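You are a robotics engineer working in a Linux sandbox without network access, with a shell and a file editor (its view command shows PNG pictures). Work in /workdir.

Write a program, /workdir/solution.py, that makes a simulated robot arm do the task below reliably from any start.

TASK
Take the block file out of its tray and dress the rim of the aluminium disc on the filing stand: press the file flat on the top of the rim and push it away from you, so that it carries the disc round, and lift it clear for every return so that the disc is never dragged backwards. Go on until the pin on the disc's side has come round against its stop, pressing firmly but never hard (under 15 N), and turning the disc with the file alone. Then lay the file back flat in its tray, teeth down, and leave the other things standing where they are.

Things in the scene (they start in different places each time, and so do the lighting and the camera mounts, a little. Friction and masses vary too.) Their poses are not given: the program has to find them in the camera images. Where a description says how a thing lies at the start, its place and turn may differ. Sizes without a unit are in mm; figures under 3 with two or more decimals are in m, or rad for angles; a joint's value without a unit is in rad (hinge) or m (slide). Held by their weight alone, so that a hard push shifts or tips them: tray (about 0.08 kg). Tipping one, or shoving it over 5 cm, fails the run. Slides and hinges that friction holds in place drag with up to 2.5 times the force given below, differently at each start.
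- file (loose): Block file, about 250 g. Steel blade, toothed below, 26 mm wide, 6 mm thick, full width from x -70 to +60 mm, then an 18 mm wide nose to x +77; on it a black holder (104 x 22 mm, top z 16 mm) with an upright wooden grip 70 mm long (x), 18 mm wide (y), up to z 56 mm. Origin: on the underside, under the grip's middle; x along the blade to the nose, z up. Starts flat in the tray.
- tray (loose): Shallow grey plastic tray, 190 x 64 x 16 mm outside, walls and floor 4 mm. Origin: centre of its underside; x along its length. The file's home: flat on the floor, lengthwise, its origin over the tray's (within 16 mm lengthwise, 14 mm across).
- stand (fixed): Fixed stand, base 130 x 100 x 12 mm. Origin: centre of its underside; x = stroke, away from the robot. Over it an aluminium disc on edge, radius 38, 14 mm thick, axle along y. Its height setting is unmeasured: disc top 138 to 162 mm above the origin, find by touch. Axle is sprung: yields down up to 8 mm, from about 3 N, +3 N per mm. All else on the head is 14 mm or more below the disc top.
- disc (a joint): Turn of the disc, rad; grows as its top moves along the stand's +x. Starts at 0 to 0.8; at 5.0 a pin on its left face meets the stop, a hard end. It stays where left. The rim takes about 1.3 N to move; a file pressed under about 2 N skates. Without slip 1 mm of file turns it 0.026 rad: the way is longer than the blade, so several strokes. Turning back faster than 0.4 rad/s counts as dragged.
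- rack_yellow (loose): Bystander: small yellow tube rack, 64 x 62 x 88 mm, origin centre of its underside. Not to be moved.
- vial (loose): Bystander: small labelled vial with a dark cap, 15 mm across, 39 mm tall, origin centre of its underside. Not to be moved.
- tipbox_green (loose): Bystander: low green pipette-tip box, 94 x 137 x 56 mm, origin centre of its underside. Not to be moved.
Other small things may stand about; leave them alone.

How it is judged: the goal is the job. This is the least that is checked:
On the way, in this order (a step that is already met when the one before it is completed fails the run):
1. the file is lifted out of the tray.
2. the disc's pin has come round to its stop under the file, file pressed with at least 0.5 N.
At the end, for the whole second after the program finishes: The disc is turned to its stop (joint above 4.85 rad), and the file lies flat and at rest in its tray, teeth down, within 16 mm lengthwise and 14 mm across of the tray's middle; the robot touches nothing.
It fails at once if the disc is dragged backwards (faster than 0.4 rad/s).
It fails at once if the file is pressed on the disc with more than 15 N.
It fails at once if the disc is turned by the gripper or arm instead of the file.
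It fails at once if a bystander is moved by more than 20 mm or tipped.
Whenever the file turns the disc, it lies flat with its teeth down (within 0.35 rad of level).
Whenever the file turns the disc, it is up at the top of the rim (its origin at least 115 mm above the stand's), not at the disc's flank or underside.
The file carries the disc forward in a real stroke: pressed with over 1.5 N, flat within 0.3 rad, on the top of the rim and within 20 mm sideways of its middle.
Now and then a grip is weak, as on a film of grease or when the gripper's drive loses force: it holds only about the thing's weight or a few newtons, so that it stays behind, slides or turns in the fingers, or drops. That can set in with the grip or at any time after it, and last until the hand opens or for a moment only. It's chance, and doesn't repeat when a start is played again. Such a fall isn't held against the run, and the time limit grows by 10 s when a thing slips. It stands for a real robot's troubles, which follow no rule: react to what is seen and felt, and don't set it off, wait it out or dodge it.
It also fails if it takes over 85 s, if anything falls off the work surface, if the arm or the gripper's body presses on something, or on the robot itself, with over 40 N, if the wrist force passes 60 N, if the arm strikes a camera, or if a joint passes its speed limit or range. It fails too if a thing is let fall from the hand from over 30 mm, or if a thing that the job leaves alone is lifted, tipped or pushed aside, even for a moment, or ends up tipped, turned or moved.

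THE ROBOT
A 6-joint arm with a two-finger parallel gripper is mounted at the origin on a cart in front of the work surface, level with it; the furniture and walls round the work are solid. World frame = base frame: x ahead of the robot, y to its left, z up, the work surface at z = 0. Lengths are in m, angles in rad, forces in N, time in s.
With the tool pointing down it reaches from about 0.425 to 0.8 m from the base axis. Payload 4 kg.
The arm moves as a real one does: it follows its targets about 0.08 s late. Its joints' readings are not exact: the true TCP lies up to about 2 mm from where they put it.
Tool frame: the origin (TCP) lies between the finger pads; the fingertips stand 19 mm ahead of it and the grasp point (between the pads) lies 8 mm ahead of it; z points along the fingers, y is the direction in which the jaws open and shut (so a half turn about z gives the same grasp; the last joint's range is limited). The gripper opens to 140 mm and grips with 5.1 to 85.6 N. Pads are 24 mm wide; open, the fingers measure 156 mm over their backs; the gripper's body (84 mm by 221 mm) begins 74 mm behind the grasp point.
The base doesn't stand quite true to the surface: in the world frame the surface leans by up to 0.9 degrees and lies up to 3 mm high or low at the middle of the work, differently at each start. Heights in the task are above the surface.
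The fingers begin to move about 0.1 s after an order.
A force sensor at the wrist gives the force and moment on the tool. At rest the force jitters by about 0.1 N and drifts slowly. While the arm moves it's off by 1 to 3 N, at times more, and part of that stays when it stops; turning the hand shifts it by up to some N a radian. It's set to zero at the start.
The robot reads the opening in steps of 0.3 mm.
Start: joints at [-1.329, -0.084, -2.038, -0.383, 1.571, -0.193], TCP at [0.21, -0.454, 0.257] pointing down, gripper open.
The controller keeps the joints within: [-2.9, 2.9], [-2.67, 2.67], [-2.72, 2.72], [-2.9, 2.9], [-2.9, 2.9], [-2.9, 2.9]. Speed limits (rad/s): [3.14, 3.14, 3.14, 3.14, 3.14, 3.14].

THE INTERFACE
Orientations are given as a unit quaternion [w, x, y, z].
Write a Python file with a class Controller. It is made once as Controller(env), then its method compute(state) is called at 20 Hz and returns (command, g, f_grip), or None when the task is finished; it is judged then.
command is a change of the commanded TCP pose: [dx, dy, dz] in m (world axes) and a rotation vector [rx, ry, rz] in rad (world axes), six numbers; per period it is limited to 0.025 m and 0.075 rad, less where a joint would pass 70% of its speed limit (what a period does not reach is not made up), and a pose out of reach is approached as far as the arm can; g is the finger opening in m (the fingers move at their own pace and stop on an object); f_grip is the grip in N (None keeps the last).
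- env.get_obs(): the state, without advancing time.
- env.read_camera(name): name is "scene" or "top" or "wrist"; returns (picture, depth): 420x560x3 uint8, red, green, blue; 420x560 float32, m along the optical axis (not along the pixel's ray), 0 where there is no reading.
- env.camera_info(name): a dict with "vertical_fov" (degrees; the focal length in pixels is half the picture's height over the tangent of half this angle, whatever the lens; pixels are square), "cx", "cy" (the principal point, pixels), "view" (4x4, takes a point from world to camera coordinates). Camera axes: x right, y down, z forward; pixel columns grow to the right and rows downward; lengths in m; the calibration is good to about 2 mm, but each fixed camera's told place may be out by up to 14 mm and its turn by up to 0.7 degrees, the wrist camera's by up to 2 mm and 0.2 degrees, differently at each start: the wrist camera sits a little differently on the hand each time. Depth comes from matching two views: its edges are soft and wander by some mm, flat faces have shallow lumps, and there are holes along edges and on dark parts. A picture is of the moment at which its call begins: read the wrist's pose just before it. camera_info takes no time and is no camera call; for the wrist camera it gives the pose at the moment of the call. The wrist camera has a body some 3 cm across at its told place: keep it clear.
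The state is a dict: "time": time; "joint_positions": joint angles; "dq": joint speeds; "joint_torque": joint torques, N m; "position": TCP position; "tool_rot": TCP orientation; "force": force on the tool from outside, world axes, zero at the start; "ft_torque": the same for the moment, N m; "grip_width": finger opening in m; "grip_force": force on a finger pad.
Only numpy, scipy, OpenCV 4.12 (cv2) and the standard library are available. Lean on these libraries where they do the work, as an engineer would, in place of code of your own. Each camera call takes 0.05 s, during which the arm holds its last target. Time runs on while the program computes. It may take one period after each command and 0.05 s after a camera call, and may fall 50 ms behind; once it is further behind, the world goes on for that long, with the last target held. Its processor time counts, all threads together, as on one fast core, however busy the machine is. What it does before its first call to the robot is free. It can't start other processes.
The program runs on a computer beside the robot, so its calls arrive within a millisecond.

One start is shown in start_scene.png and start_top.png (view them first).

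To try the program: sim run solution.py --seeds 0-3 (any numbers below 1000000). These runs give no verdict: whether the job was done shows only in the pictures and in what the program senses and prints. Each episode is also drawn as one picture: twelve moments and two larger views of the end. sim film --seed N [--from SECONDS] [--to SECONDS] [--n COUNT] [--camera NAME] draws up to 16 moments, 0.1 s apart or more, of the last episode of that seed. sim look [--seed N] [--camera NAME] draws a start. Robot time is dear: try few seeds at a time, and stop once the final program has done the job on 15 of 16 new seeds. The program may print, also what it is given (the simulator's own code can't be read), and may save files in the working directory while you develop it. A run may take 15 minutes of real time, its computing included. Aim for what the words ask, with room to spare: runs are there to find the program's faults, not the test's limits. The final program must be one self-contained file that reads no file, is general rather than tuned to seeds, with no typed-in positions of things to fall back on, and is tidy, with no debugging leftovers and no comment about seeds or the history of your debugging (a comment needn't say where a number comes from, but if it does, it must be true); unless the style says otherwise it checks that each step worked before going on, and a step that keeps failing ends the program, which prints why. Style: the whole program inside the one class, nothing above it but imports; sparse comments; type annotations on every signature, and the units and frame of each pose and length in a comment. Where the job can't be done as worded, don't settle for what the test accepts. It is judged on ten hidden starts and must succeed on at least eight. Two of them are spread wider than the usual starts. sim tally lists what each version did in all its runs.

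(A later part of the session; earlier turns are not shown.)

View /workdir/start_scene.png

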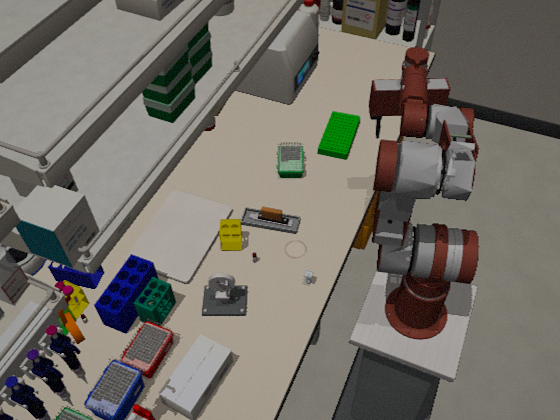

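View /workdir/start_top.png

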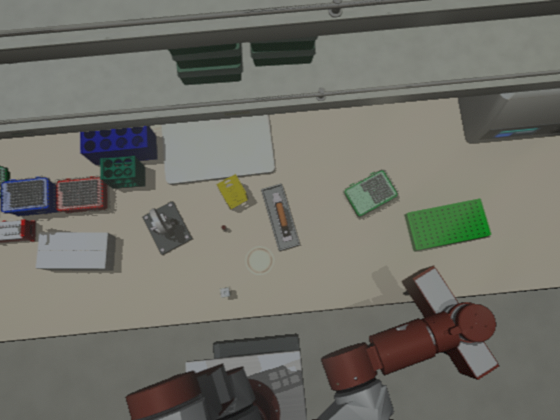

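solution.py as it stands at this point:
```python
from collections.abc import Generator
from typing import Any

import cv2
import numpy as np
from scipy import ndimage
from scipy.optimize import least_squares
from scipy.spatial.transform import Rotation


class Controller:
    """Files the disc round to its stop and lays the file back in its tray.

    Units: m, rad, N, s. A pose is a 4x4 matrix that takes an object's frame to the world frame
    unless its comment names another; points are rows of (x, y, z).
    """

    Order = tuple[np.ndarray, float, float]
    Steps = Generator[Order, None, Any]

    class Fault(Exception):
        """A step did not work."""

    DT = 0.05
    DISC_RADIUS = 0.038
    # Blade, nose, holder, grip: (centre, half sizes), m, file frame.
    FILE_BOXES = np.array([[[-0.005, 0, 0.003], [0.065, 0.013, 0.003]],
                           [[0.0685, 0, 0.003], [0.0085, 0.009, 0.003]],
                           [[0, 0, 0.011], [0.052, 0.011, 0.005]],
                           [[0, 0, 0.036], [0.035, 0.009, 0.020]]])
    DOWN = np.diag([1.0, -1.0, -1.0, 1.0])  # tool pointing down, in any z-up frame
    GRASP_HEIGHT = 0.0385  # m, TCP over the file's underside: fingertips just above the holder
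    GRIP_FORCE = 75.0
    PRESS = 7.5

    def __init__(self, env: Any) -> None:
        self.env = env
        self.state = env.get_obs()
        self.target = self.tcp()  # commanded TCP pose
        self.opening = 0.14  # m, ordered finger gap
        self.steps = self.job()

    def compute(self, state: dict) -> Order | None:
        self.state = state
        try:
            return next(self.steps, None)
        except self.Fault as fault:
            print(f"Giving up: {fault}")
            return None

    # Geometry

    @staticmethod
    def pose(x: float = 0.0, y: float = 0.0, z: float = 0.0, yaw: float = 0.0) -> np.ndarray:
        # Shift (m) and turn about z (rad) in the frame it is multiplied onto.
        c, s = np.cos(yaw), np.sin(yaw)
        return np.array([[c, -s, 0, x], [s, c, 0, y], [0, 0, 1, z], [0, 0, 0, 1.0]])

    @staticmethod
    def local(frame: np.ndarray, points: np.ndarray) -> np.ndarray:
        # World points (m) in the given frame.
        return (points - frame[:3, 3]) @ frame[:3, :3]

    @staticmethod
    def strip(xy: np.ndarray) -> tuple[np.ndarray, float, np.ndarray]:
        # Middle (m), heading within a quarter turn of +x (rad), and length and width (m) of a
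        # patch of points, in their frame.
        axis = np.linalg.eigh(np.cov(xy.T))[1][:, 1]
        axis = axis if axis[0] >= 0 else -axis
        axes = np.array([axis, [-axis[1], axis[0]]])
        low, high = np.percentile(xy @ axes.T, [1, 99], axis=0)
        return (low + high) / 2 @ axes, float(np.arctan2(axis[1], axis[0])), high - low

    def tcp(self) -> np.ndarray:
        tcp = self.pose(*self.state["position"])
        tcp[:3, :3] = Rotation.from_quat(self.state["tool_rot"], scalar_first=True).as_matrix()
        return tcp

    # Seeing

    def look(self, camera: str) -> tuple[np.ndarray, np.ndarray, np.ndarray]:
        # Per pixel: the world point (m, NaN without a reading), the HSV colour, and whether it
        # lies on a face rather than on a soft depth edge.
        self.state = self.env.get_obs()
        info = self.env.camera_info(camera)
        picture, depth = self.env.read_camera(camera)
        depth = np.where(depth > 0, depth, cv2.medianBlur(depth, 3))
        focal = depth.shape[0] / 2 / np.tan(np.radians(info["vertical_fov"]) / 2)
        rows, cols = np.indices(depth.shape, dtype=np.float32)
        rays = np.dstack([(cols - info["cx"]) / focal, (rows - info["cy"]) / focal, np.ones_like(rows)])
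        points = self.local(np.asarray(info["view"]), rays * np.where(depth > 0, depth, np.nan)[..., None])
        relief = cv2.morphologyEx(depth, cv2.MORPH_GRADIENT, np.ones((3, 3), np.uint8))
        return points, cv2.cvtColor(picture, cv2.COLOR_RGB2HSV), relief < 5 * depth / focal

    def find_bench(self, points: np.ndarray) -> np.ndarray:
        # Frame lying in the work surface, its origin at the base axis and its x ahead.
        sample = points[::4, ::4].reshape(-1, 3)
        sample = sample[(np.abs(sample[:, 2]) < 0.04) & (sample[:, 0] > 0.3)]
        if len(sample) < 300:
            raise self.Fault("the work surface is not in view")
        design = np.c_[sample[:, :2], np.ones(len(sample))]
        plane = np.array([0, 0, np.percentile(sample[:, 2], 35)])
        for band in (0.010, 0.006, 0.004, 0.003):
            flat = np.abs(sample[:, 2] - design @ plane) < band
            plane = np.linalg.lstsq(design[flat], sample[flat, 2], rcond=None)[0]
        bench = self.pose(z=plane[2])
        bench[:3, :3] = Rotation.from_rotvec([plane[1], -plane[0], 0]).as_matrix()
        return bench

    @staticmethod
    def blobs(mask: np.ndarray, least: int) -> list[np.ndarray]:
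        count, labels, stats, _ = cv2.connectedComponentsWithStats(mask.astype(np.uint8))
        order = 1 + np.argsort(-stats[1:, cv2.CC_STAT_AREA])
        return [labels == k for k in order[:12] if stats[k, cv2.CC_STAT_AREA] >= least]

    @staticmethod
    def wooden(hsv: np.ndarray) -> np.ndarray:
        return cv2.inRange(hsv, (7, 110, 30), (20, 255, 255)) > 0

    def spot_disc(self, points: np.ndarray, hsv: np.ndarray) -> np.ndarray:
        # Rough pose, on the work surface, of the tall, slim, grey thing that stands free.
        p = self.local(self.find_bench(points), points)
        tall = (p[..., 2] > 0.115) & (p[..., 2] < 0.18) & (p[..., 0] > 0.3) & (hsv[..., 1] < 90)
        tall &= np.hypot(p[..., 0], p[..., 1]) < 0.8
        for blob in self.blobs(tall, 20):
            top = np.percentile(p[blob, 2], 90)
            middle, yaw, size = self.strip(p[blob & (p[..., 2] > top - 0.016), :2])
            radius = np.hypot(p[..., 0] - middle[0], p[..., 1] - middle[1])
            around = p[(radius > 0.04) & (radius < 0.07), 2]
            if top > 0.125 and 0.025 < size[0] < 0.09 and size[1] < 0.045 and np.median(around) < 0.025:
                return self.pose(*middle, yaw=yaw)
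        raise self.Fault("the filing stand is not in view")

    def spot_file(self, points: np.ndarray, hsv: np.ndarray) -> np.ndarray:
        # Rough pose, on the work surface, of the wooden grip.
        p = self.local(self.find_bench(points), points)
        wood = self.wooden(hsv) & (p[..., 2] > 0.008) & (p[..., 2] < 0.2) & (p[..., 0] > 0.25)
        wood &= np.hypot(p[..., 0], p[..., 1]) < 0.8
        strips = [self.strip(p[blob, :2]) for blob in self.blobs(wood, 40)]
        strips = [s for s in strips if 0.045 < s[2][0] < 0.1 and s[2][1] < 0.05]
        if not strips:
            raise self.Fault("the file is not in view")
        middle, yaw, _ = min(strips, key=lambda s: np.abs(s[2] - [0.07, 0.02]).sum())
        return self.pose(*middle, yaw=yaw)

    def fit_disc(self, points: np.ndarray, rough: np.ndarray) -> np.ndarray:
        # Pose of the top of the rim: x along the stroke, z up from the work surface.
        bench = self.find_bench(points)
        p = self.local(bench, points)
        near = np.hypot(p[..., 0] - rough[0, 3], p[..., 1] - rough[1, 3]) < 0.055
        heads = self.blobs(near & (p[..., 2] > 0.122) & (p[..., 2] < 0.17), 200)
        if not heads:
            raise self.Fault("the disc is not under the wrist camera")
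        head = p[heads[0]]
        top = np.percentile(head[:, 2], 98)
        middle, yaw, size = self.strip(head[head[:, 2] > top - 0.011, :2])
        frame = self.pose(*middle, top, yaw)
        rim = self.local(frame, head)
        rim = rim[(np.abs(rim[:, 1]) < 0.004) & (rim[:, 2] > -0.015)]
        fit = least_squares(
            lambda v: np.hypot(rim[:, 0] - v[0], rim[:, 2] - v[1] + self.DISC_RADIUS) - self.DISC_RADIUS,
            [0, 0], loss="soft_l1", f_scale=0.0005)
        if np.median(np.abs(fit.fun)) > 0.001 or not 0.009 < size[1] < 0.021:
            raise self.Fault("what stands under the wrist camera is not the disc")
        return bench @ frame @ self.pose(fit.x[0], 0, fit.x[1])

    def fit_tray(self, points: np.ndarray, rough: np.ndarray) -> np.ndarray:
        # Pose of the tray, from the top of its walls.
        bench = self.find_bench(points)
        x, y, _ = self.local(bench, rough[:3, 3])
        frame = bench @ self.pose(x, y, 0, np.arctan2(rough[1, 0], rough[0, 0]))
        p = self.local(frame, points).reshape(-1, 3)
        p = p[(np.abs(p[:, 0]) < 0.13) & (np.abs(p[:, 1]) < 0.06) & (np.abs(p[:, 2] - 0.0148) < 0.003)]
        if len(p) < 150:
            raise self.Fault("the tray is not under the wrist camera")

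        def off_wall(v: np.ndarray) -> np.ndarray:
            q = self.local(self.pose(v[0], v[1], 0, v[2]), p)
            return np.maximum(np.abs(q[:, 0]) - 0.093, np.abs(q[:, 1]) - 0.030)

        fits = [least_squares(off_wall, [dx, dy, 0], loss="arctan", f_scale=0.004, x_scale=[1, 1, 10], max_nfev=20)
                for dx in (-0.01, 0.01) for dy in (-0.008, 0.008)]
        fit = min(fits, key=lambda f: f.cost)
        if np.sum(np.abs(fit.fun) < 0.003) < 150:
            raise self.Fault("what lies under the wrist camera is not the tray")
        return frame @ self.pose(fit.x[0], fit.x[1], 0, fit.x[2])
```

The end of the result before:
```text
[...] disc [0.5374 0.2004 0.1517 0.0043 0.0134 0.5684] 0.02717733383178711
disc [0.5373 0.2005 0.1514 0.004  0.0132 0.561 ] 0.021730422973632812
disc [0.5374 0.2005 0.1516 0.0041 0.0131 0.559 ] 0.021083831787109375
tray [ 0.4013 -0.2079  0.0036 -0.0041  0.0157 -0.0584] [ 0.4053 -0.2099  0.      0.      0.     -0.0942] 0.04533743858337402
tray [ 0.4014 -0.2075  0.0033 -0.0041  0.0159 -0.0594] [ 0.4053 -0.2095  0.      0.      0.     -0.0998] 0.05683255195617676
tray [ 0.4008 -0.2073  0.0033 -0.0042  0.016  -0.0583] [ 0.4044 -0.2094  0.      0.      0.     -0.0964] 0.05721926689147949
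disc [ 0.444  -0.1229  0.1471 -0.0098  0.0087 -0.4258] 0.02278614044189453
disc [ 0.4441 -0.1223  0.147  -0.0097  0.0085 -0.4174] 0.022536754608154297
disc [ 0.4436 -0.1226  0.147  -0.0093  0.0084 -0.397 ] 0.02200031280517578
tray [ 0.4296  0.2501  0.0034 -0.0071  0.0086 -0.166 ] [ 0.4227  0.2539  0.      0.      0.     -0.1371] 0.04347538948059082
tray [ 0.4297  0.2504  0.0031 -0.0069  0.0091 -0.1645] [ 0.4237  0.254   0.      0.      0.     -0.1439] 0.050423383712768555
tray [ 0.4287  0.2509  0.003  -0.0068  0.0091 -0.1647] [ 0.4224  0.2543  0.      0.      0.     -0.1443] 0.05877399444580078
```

```bash
cd /workdir; cp solution.py head.txt; python3 - <<'E'
s=open('head.txt').read()
s=s.replace('''    # Blade, nose, holder, grip: (centre, half sizes), m, file frame.
    FILE_BOXES = np.array([[[-0.005, 0, 0.003], [0.065, 0.013, 0.003]],
                           [[0.0685, 0, 0.003], [0.0085, 0.009, 0.003]],
''','''    # Blade (long enough for either way round), holder, grip: (centre, half sizes), m, file frame.
    FILE_BOXES = np.array([[[0, 0, 0.003], [0.077, 0.013, 0.003]],
''')
s+='''
    def fit_file(self, points: np.ndarray, rough: np.ndarray) -> tuple[np.ndarray, int]:
        # Pose of the file, from points on its faces, and the number of points that agree.
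        p = self.local(rough, points)
        p = p[(np.abs(p[:, 0]) < 0.09) & (np.abs(p[:, 1]) < 0.016) & (p[:, 2] > 0.003) & (p[:, 2] < 0.07)]
        if len(p) < 200:
            return rough, 0
        stride = max(1, len(p) // 600)
        p = p[::stride]

        def shift(v: np.ndarray) -> np.ndarray:
            step = self.pose(*v[:3])
            step[:3, :3] = Rotation.from_rotvec(v[3:] * 20).as_matrix()
            return step

        def off_surface(v: np.ndarray) -> np.ndarray:
            q = np.abs(self.local(shift(v), p)[:, None] - self.FILE_BOXES[:, 0]) - self.FILE_BOXES[:, 1]
            distance = np.linalg.norm(np.maximum(q, 0), axis=2) + np.minimum(q.max(axis=2), 0)
            return np.r_[distance.min(axis=1), 0.2 * v]

        fit = least_squares(off_surface, np.zeros(6), loss="cauchy", f_scale=0.0015, x_scale=0.01, max_nfev=20)
        return rough @ shift(fit.x), stride * int(np.sum(np.abs(fit.fun[:-6]) < 0.001))

    # Moving

    def order(self, goal: np.ndarray) -> Order:
        turn = Rotation.from_matrix(goal[:3, :3] @ self.target[:3, :3].T).as_rotvec()
        command = np.r_[goal[:3, 3] - self.target[:3, 3], turn]
        self.target = goal.copy()
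        return command, self.opening, self.GRIP_FORCE

    def wait(self, seconds: float) -> Steps:
        for _ in range(round(seconds / self.DT)):
            yield self.order(self.target)

    def move(self, goal: np.ndarray, speed: float = 0.3) -> Steps:
        # Smooth move of the TCP at a mean speed (m/s), bent outwards where it would pass near the base.
        start = self.target
        way = goal[:3, 3] - start[:3, 3]
        turn = Rotation.from_matrix(goal[:3, :3] @ start[:3, :3].T).as_rotvec()
        length = np.linalg.norm(way)
        count = int(np.ceil(max(length / speed, np.linalg.norm(turn) / 0.7, np.sqrt(length / 0.15), 0.2) / self.DT))
        inner = min(np.hypot(*start[:2, 3]), np.hypot(*goal[:2, 3]), 0.44)
        for t in np.arange(1, count + 1) / count:
            share = (1 - np.cos(np.pi * t)) / 2
            step = self.pose(*(start[:3, 3] + share * way))
            step[:2, 3] *= max(1, inner / np.hypot(*step[:2, 3]))
            step[:3, :3] = Rotation.from_rotvec(share * turn).as_matrix() @ start[:3, :3]
            yield self.order(step)

    def settle(self) -> Steps:
        # Comes to rest in free air and returns the force read there.
        yield from self.wait(0.25)
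        forces = []
        for _ in range(3):
            yield from self.wait(self.DT)
            forces.append(self.state["force"])
        self.target = self.tcp()
        return np.mean(forces, axis=0)

    def job(self) -> Steps:
        points, hsv, _ = self.look("top")
        disc, file = self.spot_disc(points, hsv), self.spot_file(points, hsv)
        yield from self.move(disc @ self.pose(-0.02, 0, 0.23) @ self.DOWN)
        yield from self.settle()
        points, hsv, face = self.look("wrist")
        disc = self.fit_disc(points, disc)
        yield from self.move(file @ self.pose(z=0.23) @ self.DOWN)
        yield from self.move(file @ self.pose(z=0.13) @ self.DOWN)
        yield from self.settle()
        points, hsv, face = self.look("wrist")
        rough = self.find_bench(points) @ self.spot_file(points, hsv) @ self.pose(z=0.004)
        tray = self.fit_tray(points, rough)
        file, n = self.fit_file(points[face], rough)
        print('file', n, np.linalg.inv(rough) @ file)
        self.opening = 0.044
        grasp = self.pose(z=self.GRASP_HEIGHT) @ self.DOWN
        yield from self.move(file @ self.pose(z=0.05) @ grasp)
        yield from self.wait(0.4)
        yield from self.move(file @ grasp, 0.06)
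        yield from self.settle()
        self.opening = 0.0
        yield from self.wait(0.8)
        print('grip', self.state['grip_width'], self.state['grip_force'], self.state['force'])
        yield from self.move(file @ self.pose(z=0.025) @ grasp, 0.06)
        print((yield from self.settle()))

        def held():
            points, hsv, face = self.look("wrist")
            tcp = self.tcp()
            q = self.local(tcp, points)
            f, n = self.fit_file(points[face & ~((np.abs(q[..., 0]) < .02) & (np.abs(q[..., 1]) > .007))], tcp @ np.linalg.inv(grasp))
            e = grasp @ np.linalg.inv(tcp) @ f
            print('held', self.state['time'], n, e[:3, 3] * 1000, Rotation.from_matrix(e[:3, :3]).as_rotvec())
        held()
        yield from self.move(file @ self.pose(z=disc[2, 3] + 0.02) @ grasp)
        for k in range(3):
            yield from self.move(disc @ self.pose(-0.045, 0, 0.02) @ grasp)
            yield from self.move(disc @ self.pose(-0.045, 0, 0.005) @ grasp)
            zero = yield from self.settle()
            x, z, v = -0.045, 0.005, 0
            go = False
            while x < 0.045:
                f = (self.state['force'] - zero) @ disc[:3, :3]
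                go = go or f[2] > 6.5
                z -= 0.00004 * (self.PRESS - f[2])
                v = min(v + 0.006, 0.035) if go else 0
                x += v * self.DT
                print(f"{self.state['time']:.2f} x {x*1000:.1f} z {z*1000:.2f}", f, self.local(disc, self.tcp()[:3, 3]) * 1000)
                if z < -0.008: break
                yield self.order(disc @ self.pose(x, 0, z) @ grasp)
            yield from self.wait(0.2)
            yield from self.move(disc @ self.pose(x, 0, 0.012) @ grasp)
            print((yield from self.settle()) - zero)
            held()
        yield from self.move(disc @ self.pose(0, 0, 0.02) @ grasp)
        yield from self.move(disc @ self.pose(-0.03, 0.06, 0.02) @ grasp)
        yield from self.settle()
        held()
        yield from self.move(tray @ self.pose(z=disc[2, 3] + 0.02) @ grasp)
        yield from self.move(tray @ self.pose(z=0.02) @ grasp)
        yield from self.move(tray @ self.pose(z=0.005) @ grasp)
        yield from self.settle()
        self.opening = 0.044
        yield from self.wait(0.6)
        yield from self.move(tray @ self.pose(z=0.1) @ grasp)
        self.opening = 0.14
        yield from self.move(tray @ self.pose(z=0.19) @ grasp)
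        for y in (0.06,):
            yield from self.move(disc @ self.pose(-0.03, y, 0.04) @ grasp)
            yield from self.settle()
            self.look('wrist')
'''
open('solution.py','w').write(s)
E
cat > wrap.txt <<'E'

import pickle as _pk, os as _os, time as _tm
np.set_printoptions(precision=3,suppress=True,linewidth=170)
_Base=Controller
class _Env:
    def __init__(s,e): s.e=e; s.shots=[]
    def get_obs(s): return s.e.get_obs()
    def camera_info(s,n): return s.e.camera_info(n)
    def read_camera(s,n):
        st=s.e.get_obs(); i=s.e.camera_info(n); c,d=s.e.read_camera(n); s.shots.append((st,i,c,d)); return c,d
class Controller(_Base):
    def __init__(s,env):
        s._log=[]; s._e=_Env(env); super().__init__(s._e)
    def compute(s,st):
        r=super().compute(st)
        r=s._hook(st,r)
        s._log.append((st,r))
        if r is None:
            k=len([f for f in _os.listdir('d') if f.startswith('r')])
            print('log',k,'t',st['time']); _pk.dump((s._log,s._e.shots),open(f'd/r{k}.pkl','wb'))
        return r
    def _hook(s,st,r): return r
E
cat solution.py wrap.txt > t.py; sim run t.py --seeds 1-1
```

```text
seed 1: ran (43.7 s)
  peaks (forces smoothed over 0.04 s; joint_speed as a share of its limit): {'wrist_N': 7.66, 'joint_speed': 0.36}
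  printed:
    file 2515 [[ 1.     0.005 -0.002 -0.   ]
     [-0.005  1.    -0.025 -0.001]
     [ 0.002  0.025  1.    -0.   ]
     [ 0.     0.     0.     1.   ]]
    grip 0.017816000000000002 74.93404984474182 [0.288 0.757 0.175]
    [ 0.251  0.726 -2.275]
    held 9.8 3801 [ 0.003 -1.701  0.255] [ 0.019 -0.006  0.019]
    13.25 x -45.0 z 4.70 [ 0.054 -0.05  -0.094] [-45.247  -0.591  43.359]
    13.30 x -45.0 z 4.40 [0.041 0.289 0.004] [-45.207  -0.505  43.413]
    13.35 x -45.0 z 4.09 [ 0.272 -0.122 -0.067] [-45.081  -0.45   43.511]
    13.40 x -45.0 z 3.79 [-0.066 -0.029  0.027] [-44.983  -0.289  43.593]
    13.45 x -45.0 z 3.49 [-0.125 -0.092 -0.137] [-44.825  -0.241  43.654]
    13.50 x -45.0 z 3.20 [0.051 0.104 0.211] [-44.528  -0.396  43.803]
    13.55 x -45.0 z 2.91 [ 0.438 -0.01   0.27 ] [-44.307  -0.454  43.74 ]
    13.60 x -45.0 z 2.61 [ 0.202 -0.127  0.059] [-44.363  -0.354  43.265]
    13.65 x -45.0 z 2.30 [ 0.415 -0.071 -0.388] [-44.565  -0.204  42.584]
    13.70 x -45.0 z 1.97 [ 0.126  0.121 -0.661] [-44.705  -0.086  41.999]
    13.75 x -45.0 z 1.66 [ 0.341  0.107 -0.23 ] [-44.738  -0.019  41.57 ]
    13.80 x -45.0 z 1.34 [ 0.404  0.03  -0.405] [-44.725   0.013  41.215]
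    13.85 x -45.0 z 1.02 [ 0.483  0.265 -0.652] [-44.732   0.048  40.85 ]
    13.90 x -45.0 z 0.70 [ 0.398  0.36  -0.482] [-44.749   0.096  40.474]
    13.95 x -45.0 z 0.38 [ 0.186  0.36  -0.515] [-44.763   0.133  40.113]
    14.00 x -45.0 z 0.06 [ 0.38   0.152 -0.379] [-44.777   0.144  39.757]
    14.05 x -45.0 z -0.25 [ 0.373  0.158 -0.297] [-44.784   0.157  39.416]
    14.10 x -45.0 z -0.56 [ 0.186  0.523 -0.274] [-44.792   0.164  39.081]
    14.15 x -45.0 z -0.87 [ 0.463  0.077 -0.295] [-44.794   0.167  38.762]
    14.20 x -45.0 z -1.18 [ 0.526  0.208 -0.177] [-44.798   0.169  38.443]
    14.25 x -45.0 z -1.48 [0.323 0.196 0.049] [-44.799   0.171  38.129]
    14.30 x -45.0 z -1.79 [ 0.275  0.211 -0.261] [-44.801   0.172  37.817]
    14.35 x -45.0 z -2.05 [-0.337  0.254  0.929] [-44.682   0.118  37.731]
    14.40 x -45.0 z -2.26 [-1.161  0.698  2.269] [-44.533   0.057  37.648]
    14.45 x -45.0 z -2.46 [-1.465  0.879  2.575] [-44.423   0.011  37.565]
    14.50 x -45.0 z -2.65 [-1.443  1.017  2.684] [-44.403  -0.002  37.383]
    14.55 x -45.0 z -2.81 [-1.682  0.863  3.361] [-44.401  -0.002  37.188]
    14.60 x -45.0 z -2.96 [-1.786  0.856  3.882] [-44.4    -0.005  37.012]
    14.65 x -45.0 z -3.08 [-2.149  0.684  4.518] [-44.4    -0.008  36.834]
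    14.70 x -45.0 z -3.18 [-1.907  0.8    4.886] [-44.401  -0.007  36.681]
    14.75 x -45.0 z -3.28 [-2.256  0.671  5.188] [-44.403  -0.01   36.541]
    14.80 x -45.0 z -3.36 [-2.356  1.001  5.488] [-44.407  -0.008  36.416]
    14.85 x -45.0 z -3.41 [-2.441  1.026  6.05 ] [-44.409  -0.007  36.31 ]
    14.90 x -45.0 z -3.47 [-2.316  1.054  6.085] [-44.415  -0.009  36.209]
    14.95 x -45.0 z -3.52 [-2.355  0.882  6.352] [-44.419  -0.006  36.124]
    15.00 x -44.7 z -3.55 [-2.31   0.726  6.562] [-44.422  -0.006  36.054]
    15.05 x -44.1 z -3.58 [-2.484  1.135  6.781] [-44.422  -0.005  35.986]
    15.10 x -43.2 z -3.57 [-3.354  0.455  7.874] [-44.4    -0.004  35.81 ]
    15.15 x -42.0 z -3.54 [-4.073  0.391  8.123] [-44.239   0.025  35.439]
    15.20 x -40.5 z -3.53 [-3.753  0.399  7.864] [-43.462   0.01   35.406]
    15.25 x -38.7 z -3.53 [-3.47   0.876  7.546] [-42.235   0.008  35.564]
    15.30 x -37.0 z -3.53 [-3.676  1.3    7.431] [-40.78    0.003  35.62 ]
    15.35 x -35.2 z -3.51 [-3.372  0.432  8.055] [-39.149   0.004  35.586]
    15.40 x -33.5 z -3.48 [-3.149  0.659  8.203] [-37.387   0.001  35.559]
    15.45 x -31.7 z -3.45 [-3.585  0.591  8.303] [-35.614   0.004  35.542]
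    15.50 x -30.0 z -3.43 [-3.25   0.467  8.021] [-33.854   0.007  35.544]
    15.55 x -28.2 z -3.40 [-3.6    0.958  8.085] [-32.109   0.005  35.546]
    15.60 x -26.5 z -3.38 [-3.864  0.726  8.016] [-30.36    0.005  35.558]
    15.65 x -24.7 z -3.36 [-3.716  0.932  7.938] [-28.621   0.01   35.551]
    15.70 x -23.0 z -3.35 [-3.959  0.634  7.952] [-26.876   0.009  35.553]
    15.75 x -21.2 z -3.33 [-3.466  1.496  7.912] [-25.133   0.01   35.551]
    15.80 x -19.5 z -3.31 [-3.412  0.961  7.921] [-23.388   0.013  35.546]
    15.85 x -17.7 z -3.27 [-3.587  1.123  8.569] [-21.645   0.011  35.543]
    15.90 x -16.0 z -3.25 [-3.572  1.012  7.985] [-19.899   0.015  35.543]
    15.95 x -14.2 z -3.21 [-3.693  0.776  8.585] [-18.158   0.016  35.543]
    16.00 x -12.5 z -3.16 [-3.82   0.494  8.657] [-16.419   0.018  35.547]
    16.05 x -10.7 z -3.12 [-3.819  0.969  8.507] [-14.684   0.018  35.549]
    16.10 x -9.0 z -3.08 [-3.911  0.616  8.652] [-12.949   0.018  35.555]
    16.15 x -7.2 z -3.04 [-3.465  0.736  8.475] [-11.215   0.02   35.565]
    16.20 x -5.5 z -2.99 [-3.899  1.248  8.605] [-9.484  0.02  35.571]
    16.25 x -3.7 z -2.96 [-3.533  1.124  8.368] [-7.748  0.023 35.576]
    16.30 x -2.0 z -2.92 [-3.206  1.341  8.526] [-6.018  0.022 35.579]
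    16.35 x -0.2 z -2.88 [-3.752  0.787  8.491] [-4.282  0.022 35.584]
    16.40 x 1.5 z -2.84 [-3.528  0.768  8.522] [-2.552  0.022 35.581]
    16.45 x 3.3 z -2.80 [-3.239  0.873  8.501] [-0.82   0.026 35.579]
    16.50 x 5.0 z -2.76 [-3.593  0.865  8.375] [ 0.912  0.027 35.579]
    16.55 x 6.8 z -2.73 [-3.559  1.199  8.384] [ 2.648  0.025 35.585]
    16.60 x 8.5 z -2.69 [-3.429  1.038  8.449] [ 4.378  0.029 35.581]
    16.65 x 10.3 z -2.64 [-3.405  1.049  8.693] [ 6.108  0.026 35.573]
    16.70 x 12.0 z -2.59 [-3.689  1.066  8.632] [ 7.842  0.032 35.571]
    16.75 x 13.8 z -2.54 [-3.703  1.25   8.918] [ 9.567  0.031 35.565]
    16.80 x 15.5 z -2.50 [-3.579  0.82   8.489] [11.298  0.036 35.568]
    16.85 x 17.3 z -2.47 [-3.286  0.994  8.273] [13.024  0.034 35.57 ]
    16.90 x 19.0 z -2.44 [-3.176  0.666  8.248] [14.756  0.035 35.574]
    16.95 x 20.8 z -2.39 [-3.756  0.915  8.742] [16.49   0.034 35.57 ]
    17.00 x 22.5 z -2.34 [-3.512  0.947  8.731] [18.219  0.033 35.558]
    17.05 x 24.3 z -2.30 [-3.341  0.815  8.581] [19.944  0.037 35.546]
    17.10 x 26.0 z -2.26 [-3.335  1.118  8.279] [21.673  0.036 35.544]
    17.15 x 27.8 z -2.23 [-2.882  1.173  8.321] [23.4    0.035 35.544]
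    17.20 x 29.5 z -2.21 [-3.157  1.188  8.024] [25.131  0.036 35.538]
    17.25 x 31.3 z -2.19 [-3.336  0.996  8.102] [26.862  0.038 35.521]
    17.30 x 33.0 z -2.16 [-3.482  0.789  8.201] [28.591  0.041 35.501]
    17.35 x 34.8 z -2.16 [-3.289  0.616  7.532] [30.326  0.043 35.488]
    17.40 x 36.5 z -2.13 [-3.479  0.518  8.078] [32.059  0.044 35.464]
    17.45 x 38.3 z -2.09 [-3.234  1.051  8.671] [33.796  0.041 35.445]
    17.50 x 40.0 z -2.06 [-3.089  0.73   8.085] [35.532  0.044 35.422]
    17.55 x 41.8 z -2.04 [-3.203  1.015  7.994] [37.257  0.04  35.406]
    17.60 x 43.5 z -2.00 [-3.266  0.9    8.535] [38.993  0.043 35.397]
    17.65 x 45.3 z -1.98 [-3.688  0.81   8.129] [40.729  0.044 35.381]
    [-0.121  0.24  -0.369]
    held 18.65 3570 [ 1.722 -1.122  0.24 ] [ 0.026 -0.004  0.016]
    20.25 x -45.0 z 4.69 [ 0.013 -0.169 -0.195] [-44.567  -0.215  44.099]
    20.30 x -45.0 z 4.37 [-0.157  0.09  -0.506] [-44.565  -0.19   44.128]
    20.35 x -45.0 z 4.07 [ 0.106 -0.227 -0.155] [-44.511  -0.241  44.215]
    20.40 x -45.0 z 3.75 [-0.208 -0.101 -0.327] [-44.548  -0.24   44.159]
    20.45 x -45.0 z 3.44 [ 0.201 -0.062 -0.354] [-44.561  -0.241  44.045]
    20.50 x -45.0 z 3.13 [ 0.14  -0.075 -0.141] [-44.544  -0.252  43.753]
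    20.55 x -45.0 z 2.83 [ 0.051 -0.289 -0.041] [-44.634  -0.236  43.251]
    20.60 x -45.0 z 2.53 [-0.223 -0.076 -0.12 ] [-44.759  -0.178  42.672]
    20.65 x -45.0 z 2.22 [-0.111 -0.366 -0.124] [-44.851  -0.141  42.154]
    20.70 x -45.0 z 1.94 [ 0.015 -0.382  0.391] [-44.883  -0.126  41.738]
    20.75 x -45.0 z 1.64 [-0.25  -0.395  0.163] [-44.882  -0.123  41.382]
    20.80 x -45.0 z 1.35 [-0.249 -0.515  0.178] [-44.891  -0.117  41.038]
    20.85 x -45.0 z 1.05 [-0.343 -0.346  0.091] [-44.909  -0.112  40.699]
    20.90 x -45.0 z 0.75 [-0.409 -0.69  -0.053] [-44.917  -0.106  40.378]
    20.95 x -45.0 z 0.45 [-0.292 -0.419 -0.041] [-44.923  -0.107  40.059]
    21.00 x -45.0 z 0.16 [-0.035 -0.189  0.204] [-44.927  -0.102  39.744]
    21.05 x -45.0 z -0.13 [-0.092 -0.308  0.159] [-44.938  -0.095  39.418]
    21.10 x -45.0 z -0.43 [-0.106 -0.411  0.119] [-44.944  -0.094  39.108]
    21.15 x -45.0 z -0.74 [-0.061 -0.407 -0.283] [-44.944  -0.087  38.809]
    21.20 x -45.0 z -1.04 [ 0.187 -0.305 -0.085] [-44.949  -0.089  38.503]
    21.25 x -45.0 z -1.35 [ 0.167 -0.504 -0.121] [-44.941  -0.093  38.211]
    21.30 x -45.0 z -1.65 [ 0.1   -0.205  0.088] [-44.943  -0.088  37.898]
    21.35 x -45.0 z -1.89 [-0.89   0.149  1.412] [-44.874  -0.131  37.733]
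    21.40 x -45.0 z -2.10 [-0.884  0.154  2.237] [-44.695  -0.186  37.685]
    21.45 x -45.0 z -2.28 [-1.288  0.175  2.985] [-44.598  -0.238  37.616]
    21.50 x -45.0 z -2.44 [-1.695  0.388  3.483] [-44.555  -0.258  37.474]
    21.55 x -45.0 z -2.58 [-1.399  0.512  3.922] [-44.553  -0.258  37.283]
    21.60 x -45.0 z -2.72 [-1.928  0.291  4.182] [-44.554  -0.262  37.126]
    21.65 x -45.0 z -2.83 [-1.839  0.488  4.666] [-44.559  -0.259  36.97 ]
    21.70 x -45.0 z -2.92 [-2.131  0.307  5.172] [-44.558  -0.262  36.835]
    21.75 x -45.0 z -3.01 [-2.084  0.389  5.457] [-44.56   -0.263  36.705]
    21.80 x -45.0 z -3.07 [-2.13   0.446  5.841] [-44.562  -0.264  36.59 ]
    21.85 x -45.0 z -3.13 [-2.107  0.386  6.033] [-44.568  -0.26   36.489]
    21.90 x -45.0 z -3.18 [-2.021  0.499  6.344] [-44.572  -0.261  36.403]
    21.95 x -45.0 z -3.23 [-2.097  0.348  6.291] [-44.575  -0.26   36.328]
    22.00 x -44.7 z -3.26 [-2.14   0.281  6.629] [-44.583  -0.255  36.255]
    22.05 x -44.1 z -3.29 [-2.157  0.103  6.697] [-44.583  -0.254  36.19 ]
    22.10 x -43.2 z -3.28 [-2.652  0.573  7.706] [-44.56   -0.264  36.018]
    22.15 x -42.0 z -3.25 [-3.811  0.922  8.257] [-44.433  -0.293  35.616]
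    22.20 x -40.5 z -3.21 [-3.838  1.121  8.548] [-43.677  -0.336  35.508]
    22.25 x -38.7 z -3.18 [-3.231  1.234  8.299] [-42.444  -0.342  35.657]
    22.30 x -37.0 z -3.14 [-3.408  1.458  8.37 ] [-41.004  -0.354  35.719]
    22.35 x -35.2 z -3.11 [-3.811  1.505  8.497] [-39.395  -0.352  35.687]
    22.40 x -33.5 z -3.08 [-3.499  2.011  8.208] [-37.639  -0.354  35.681]
    22.45 x -31.7 z -3.05 [-3.499  1.525  8.085] [-35.867  -0.357  35.694]
    22.50 x -30.0 z -3.01 [-3.857  1.759  8.506] [-34.116  -0.353  35.687]
    22.55 x -28.2 z -2.98 [-3.528  1.702  8.266] [-32.368  -0.354  35.691]
    22.60 x -26.5 z -2.94 [-3.301  2.232  8.654] [-30.628  -0.35   35.692]
    22.65 x -24.7 z -2.90 [-3.877  1.72   8.526] [-28.881  -0.344  35.705]
    22.70 x -23.0 z -2.86 [-3.748  1.463  8.332] [-27.149  -0.343  35.706]
    22.75 x -21.2 z -2.83 [-3.206  1.42   8.197] [-25.411  -0.345  35.722]
    22.80 x -19.5 z -2.80 [-3.378  1.966  8.411] [-23.672  -0.341  35.727]
    22.85 x -17.7 z -2.77 [-3.135  1.52   8.267] [-21.934  -0.342  35.728]
    22.90 x -16.0 z -2.72 [-3.004  1.615  8.616] [-20.198  -0.341  35.728]
    22.95 x -14.2 z -2.66 [-2.912  1.958  9.029] [-18.459  -0.341  35.734]
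    23.00 x -12.5 z -2.61 [-3.546  1.989  8.713] [-16.727  -0.338  35.733]
    23.05 x -10.7 z -2.59 [-3.394  2.277  8.134] [-14.998  -0.34   35.744]
    23.10 x -9.0 z -2.57 [-3.529  2.28   8.041] [-13.261  -0.338  35.763]
    23.15 x -7.2 z -2.53 [-3.664  1.783  8.329] [-11.527  -0.336  35.765]
    23.20 x -5.5 z -2.50 [-2.864  1.729  8.346] [-9.785 -0.329 35.759]
    23.25 x -3.7 z -2.46 [-3.518  1.532  8.425] [-8.053 -0.332 35.748]
    23.30 x -2.0 z -2.41 [-3.23   1.838  8.72 ] [-6.312 -0.333 35.757]
    23.35 x -0.2 z -2.37 [-3.943  1.779  8.583] [-4.581 -0.332 35.752]
    23.40 x 1.5 z -2.34 [-3.615  1.491  8.279] [-2.849 -0.328 35.751]
    23.45 x 3.3 z -2.30 [-3.264  2.061  8.481] [-1.116 -0.33  35.759]
    23.50 x 5.0 z -2.27 [-3.589  1.827  8.191] [ 0.619 -0.328 35.761]
    23.55 x 6.8 z -2.23 [-3.311  1.904  8.458] [ 2.35  -0.326 35.755]
    23.60 x 8.5 z -2.19 [-3.429  1.735  8.461] [ 4.089 -0.324 35.753]
    23.65 x 10.3 z -2.16 [-3.814  1.99   8.368] [ 5.822 -0.326 35.746]
    23.70 x 12.0 z -2.14 [-3.125  1.792  8.039] [ 7.553 -0.328 35.745]
    23.75 x 13.8 z -2.11 [-3.538  1.687  8.269] [ 9.284 -0.323 35.737]
    23.80 x 15.5 z -2.08 [-3.411  1.36   8.299] [11.021 -0.324 35.73 ]
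    23.85 x 17.3 z -2.04 [-3.431  1.211  8.495] [12.758 -0.326 35.721]
    23.90 x 19.0 z -2.00 [-3.515  1.609  8.424] [14.489 -0.323 35.709]
    23.95 x 20.8 z -1.97 [-2.959  2.179  8.208] [16.223 -0.324 35.706]
    24.00 x 22.5 z -1.94 [-2.883  2.323  8.294] [17.953 -0.325 35.7  ]
    24.05 x 24.3 z -1.92 [-3.57   1.888  8.06 ] [19.687 -0.324 35.693]
    24.10 x 26.0 z -1.89 [-4.072  1.689  8.232] [21.42  -0.325 35.682]
    24.15 x 27.8 z -1.84 [-3.642  1.991  8.574] [23.153 -0.322 35.666]
    24.20 x 29.5 z -1.79 [-3.545  1.831  8.822] [24.888 -0.324 35.654]
    24.25 x 31.3 z -1.74 [-3.379  1.665  8.863] [26.613 -0.324 35.639]
    24.30 x 33.0 z -1.69 [-4.05   0.356  8.609] [28.213 -0.59  35.615]
    24.35 x 34.8 z -1.65 [-4.504 -0.192  8.54 ] [29.855 -0.93  35.587]
    24.40 x 36.5 z -1.64 [-4.024  0.081  7.755] [31.537 -1.117 35.599]
    24.45 x 38.3 z -1.61 [-4.138 -0.     8.338] [33.277 -1.165 35.618]
    24.50 x 40.0 z -1.59 [-3.473 -0.218  7.812] [35.008 -1.215 35.608]
    24.55 x 41.8 z -1.59 [-3.797 -0.243  7.697] [36.722 -1.243 35.571]
    24.60 x 43.5 z -1.57 [-4.057 -0.053  7.89 ] [38.456 -1.258 35.555]
    24.65 x 45.3 z -1.56 [-3.64   0.316  7.792] [40.196 -1.265 35.53 ]
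    [ 0.214 -0.019 -0.18 ]
    held 25.65 3843 [0.425 2.232 0.232] [-0.007 -0.004 -0.078]
    27.25 x -45.0 z 4.70 [-0.093  0.145 -0.065] [-44.614  -0.141  44.009]
    27.30 x -45.0 z 4.38 [ 0.024  0.196 -0.343] [-44.61   -0.111  44.041]
    27.35 x -45.0 z 4.10 [-0.018  0.09   0.303] [-44.564  -0.202  44.13 ]
    27.40 x -45.0 z 3.79 [ 0.244  0.078 -0.228] [-44.625  -0.291  44.073]
    27.45 x -45.0 z 3.47 [ 0.164  0.188 -0.462] [-44.623  -0.283  43.998]
    27.50 x -45.0 z 3.17 [-0.113  0.26   0.056] [-44.537  -0.292  43.818]
    27.55 x -45.0 z 2.87 [ 0.014 -0.101 -0.011] [-44.598  -0.309  43.375]
    27.60 x -45.0 z 2.57 [ 0.129  0.107 -0.07 ] [-44.74   -0.231  42.767]
    27.65 x -45.0 z 2.25 [-0.043  0.149 -0.359] [-44.854  -0.162  42.217]
    27.70 x -45.0 z 1.95 [ 0.098 -0.012  0.031] [-44.901  -0.171  41.786]
    27.75 x -45.0 z 1.66 [0.06  0.356 0.215] [-44.895  -0.164  41.429]
    27.80 x -45.0 z 1.36 [0.034 0.265 0.009] [-44.895  -0.147  41.079]
    27.85 x -45.0 z 1.07 [0.171 0.456 0.174] [-44.921  -0.153  40.725]
    27.90 x -45.0 z 0.77 [ 0.186  0.129 -0.064] [-44.93   -0.135  40.391]
    27.95 x -45.0 z 0.46 [ 0.068  0.354 -0.105] [-44.925  -0.096  40.07 ]
    28.00 x -45.0 z 0.17 [0.112 0.19  0.261] [-44.931  -0.102  39.756]
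    28.05 x -45.0 z -0.12 [0.48  0.146 0.144] [-44.93   -0.102  39.446]
    28.10 x -45.0 z -0.41 [0.478 0.124 0.303] [-44.936  -0.083  39.126]
    28.15 x -45.0 z -0.70 [0.64  0.275 0.165] [-44.941  -0.078  38.823]
    28.20 x -45.0 z -1.00 [0.424 0.276 0.032] [-44.939  -0.077  38.531]
    28.25 x -45.0 z -1.30 [ 0.194  0.01  -0.037] [-44.937  -0.072  38.235]
    28.30 x -45.0 z -1.60 [ 0.456 -0.01  -0.005] [-44.934  -0.068  37.945]
    28.35 x -45.0 z -1.84 [-0.686  0.174  1.65 ] [-44.894  -0.102  37.729]
    28.40 x -45.0 z -2.07 [-0.234 -0.005  1.619] [-44.699  -0.16   37.714]
    28.45 x -45.0 z -2.26 [-1.141  0.252  2.804] [-44.616  -0.215  37.629]
    28.50 x -45.0 z -2.43 [-1.084  0.199  3.285] [-44.538  -0.241  37.522]
    28.55 x -45.0 z -2.59 [-1.605  0.183  3.46 ] [-44.545  -0.241  37.311]
    28.60 x -45.0 z -2.72 [-1.699  0.18   4.156] [-44.542  -0.239  37.145]
    28.65 x -45.0 z -2.84 [-2.089  0.434  4.472] [-44.544  -0.245  36.987]
    28.70 x -45.0 z -2.96 [-2.009  0.318  4.546] [-44.545  -0.245  36.838]
    28.75 x -45.0 z -3.05 [-2.064  0.405  5.193] [-44.548  -0.242  36.703]
    28.80 x -45.0 z -3.13 [-2.253  0.566  5.554] [-44.549  -0.244  36.576]
    28.85 x -45.0 z -3.21 [-2.237  0.488  5.602] [-44.552  -0.245  36.462]
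    28.90 x -45.0 z -3.27 [-2.084  0.611  5.964] [-44.556  -0.245  36.363]
    28.95 x -45.0 z -3.32 [-2.114  0.585  6.185] [-44.559  -0.24   36.273]
    29.00 x -44.7 z -3.36 [-2.012  0.48   6.531] [-44.566  -0.244  36.19 ]
    29.05 x -44.1 z -3.40 [-2.086  0.429  6.541] [-44.564  -0.241  36.117]
    29.10 x -43.2 z -3.41 [-2.741  0.765  7.308] [-44.543  -0.249  35.939]
    29.15 x -42.0 z -3.38 [-4.197  1.169  8.167] [-44.453  -0.295  35.518]
    29.20 x -40.5 z -3.34 [-4.618  1.051  8.644] [-43.831  -0.504  35.325]
    29.25 x -38.7 z -3.31 [-4.492  0.889  8.245] [-42.644  -0.799  35.523]
    29.30 x -37.0 z -3.28 [-4.555  0.62   8.093] [-41.179  -1.003  35.669]
    29.35 x -35.2 z -3.25 [-4.555  0.141  8.196] [-39.574  -1.11   35.663]
    29.40 x -33.5 z -3.23 [-4.293  0.644  8.055] [-37.849  -1.175  35.64 ]
    29.45 x -31.7 z -3.19 [-4.238  0.098  8.444] [-36.092  -1.22   35.633]
    29.50 x -30.0 z -3.16 [-4.188  0.425  8.428] [-34.344  -1.245  35.63 ]
    29.55 x -28.2 z -3.11 [-3.999  0.194  8.651] [-32.608  -1.262  35.624]
    29.60 x -26.5 z -3.06 [-3.927 -0.1    8.655] [-30.872  -1.271  35.629]
    29.65 x -24.7 z -3.03 [-4.399 -0.026  8.458] [-29.134  -1.282  35.646]
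    29.70 x -23.0 z -3.00 [-4.113  0.062  8.234] [-27.401  -1.284  35.654]
    29.75 x -21.2 z -2.95 [-4.466  0.021  8.623] [-25.664  -1.288  35.666]
    29.80 x -19.5 z -2.92 [-4.65   0.096  8.19 ] [-23.927  -1.292  35.668]
    29.85 x -17.7 z -2.89 [-4.13  -0.092  8.466] [-22.199  -1.299  35.667]
    29.90 x -16.0 z -2.86 [-4.237  0.016  8.26 ] [-20.46   -1.304  35.675]
    29.95 x -14.2 z -2.82 [-3.965  0.037  8.32 ] [-18.727  -1.304  35.673]
    30.00 x -12.5 z -2.79 [-4.07   0.111  8.394] [-16.99   -1.307  35.678]
    30.05 x -10.7 z -2.72 [-4.809  0.219  9.052] [-15.257  -1.315  35.673]
    30.10 x -9.0 z -2.68 [-4.661  0.503  8.718] [-13.523  -1.319  35.674]
    30.15 x -7.2 z -2.62 [-4.631  0.37   8.863] [-11.797  -1.324  35.678]
    30.20 x -5.5 z -2.60 [-4.346  0.416  8.146] [-10.06   -1.323  35.697]
    30.25 x -3.7 z -2.55 [-4.167  0.62   8.709] [-8.325 -1.322 35.709]
    30.30 x -2.0 z -2.50 [-4.026  0.361  8.609] [-6.591 -1.322 35.713]
    30.35 x -0.2 z -2.46 [-4.004 -0.053  8.606] [-4.865 -1.327 35.703]
    30.40 x 1.5 z -2.42 [-3.648  0.473  8.338] [-3.134 -1.33  35.709]
    30.45 x 3.3 z -2.39 [-3.588  0.148  8.384] [-1.397 -1.326 35.716]
    30.50 x 5.0 z -2.35 [-3.717  0.166  8.538] [ 0.336 -1.331 35.715]
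    30.55 x 6.8 z -2.31 [-4.145  0.289  8.51 ] [ 2.068 -1.332 35.706]
    30.60 x 8.5 z -2.27 [-3.83   0.116  8.481] [ 3.798 -1.335 35.704]
    30.65 x 10.3 z -2.21 [-4.127  0.442  8.912] [ 5.528 -1.337 35.7  ]
    30.70 x 12.0 z -2.18 [-4.2    0.415  8.296] [ 7.261 -1.339 35.698]
    30.75 x 13.8 z -2.15 [-4.524  0.549  8.288] [ 8.991 -1.339 35.702]
    30.80 x 15.5 z -2.09 [-4.35  -0.104  8.937] [10.729 -1.34  35.706]
    30.85 x 17.3 z -2.05 [-4.482  0.065  8.587] [12.461 -1.336 35.697]
    30.90 x 19.0 z -2.01 [-4.363 -0.095  8.512] [14.184 -1.341 35.689]
    30.95 x 20.8 z -1.98 [-4.114 -0.196  8.15 ] [15.916 -1.347 35.694]
    31.00 x 22.5 z -1.94 [-4.251 -0.253  8.413] [17.651 -1.339 35.693]
    31.05 x 24.3 z -1.92 [-4.288  0.34   8.001] [19.384 -1.342 35.681]
    31.10 x 26.0 z -1.91 [-3.837 -0.049  7.989] [21.111 -1.343 35.666]
    31.15 x 27.8 z -1.88 [-4.229  0.54   8.098] [22.846 -1.343 35.651]
    31.20 x 29.5 z -1.84 [-3.907  0.573  8.556] [24.581 -1.344 35.632]
    31.25 x 31.3 z -1.80 [-3.988  0.256  8.514] [26.314 -1.345 35.611]
    31.30 x 33.0 z -1.76 [-4.279 -0.105  8.473] [28.041 -1.35  35.596]
    31.35 x 34.8 z -1.72 [-4.278  0.017  8.557] [29.774 -1.353 35.591]
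    31.40 x 36.5 z -1.67 [-4.356  0.094  8.569] [31.509 -1.35  35.588]
    31.45 x 38.3 z -1.63 [-4.633  0.169  8.511] [33.243 -1.351 35.586]
    31.50 x 40.0 z -1.59 [-4.501  0.138  8.539] [34.969 -1.353 35.572]
    31.55 x 41.8 z -1.56 [-4.251  0.108  8.26 ] [36.699 -1.347 35.563]
    31.60 x 43.5 z -1.54 [-4.352  0.378  7.955] [38.429 -1.345 35.549]
    31.65 x 45.3 z -1.52 [-4.177  0.373  8.168] [40.164 -1.345 35.541]
    [-0.347  0.144  0.112]
    held 32.65 3955 [ 0.58  -1.163  0.221] [ 0.021 -0.005  0.01 ]
    held 34.4 3801 [ 0.291 -1.334  0.291] [ 0.018 -0.005  0.009]
    log 0 t 42.35
seed 1 drawn, picture: /workdir/pics/film_10_1.png
1 run
```

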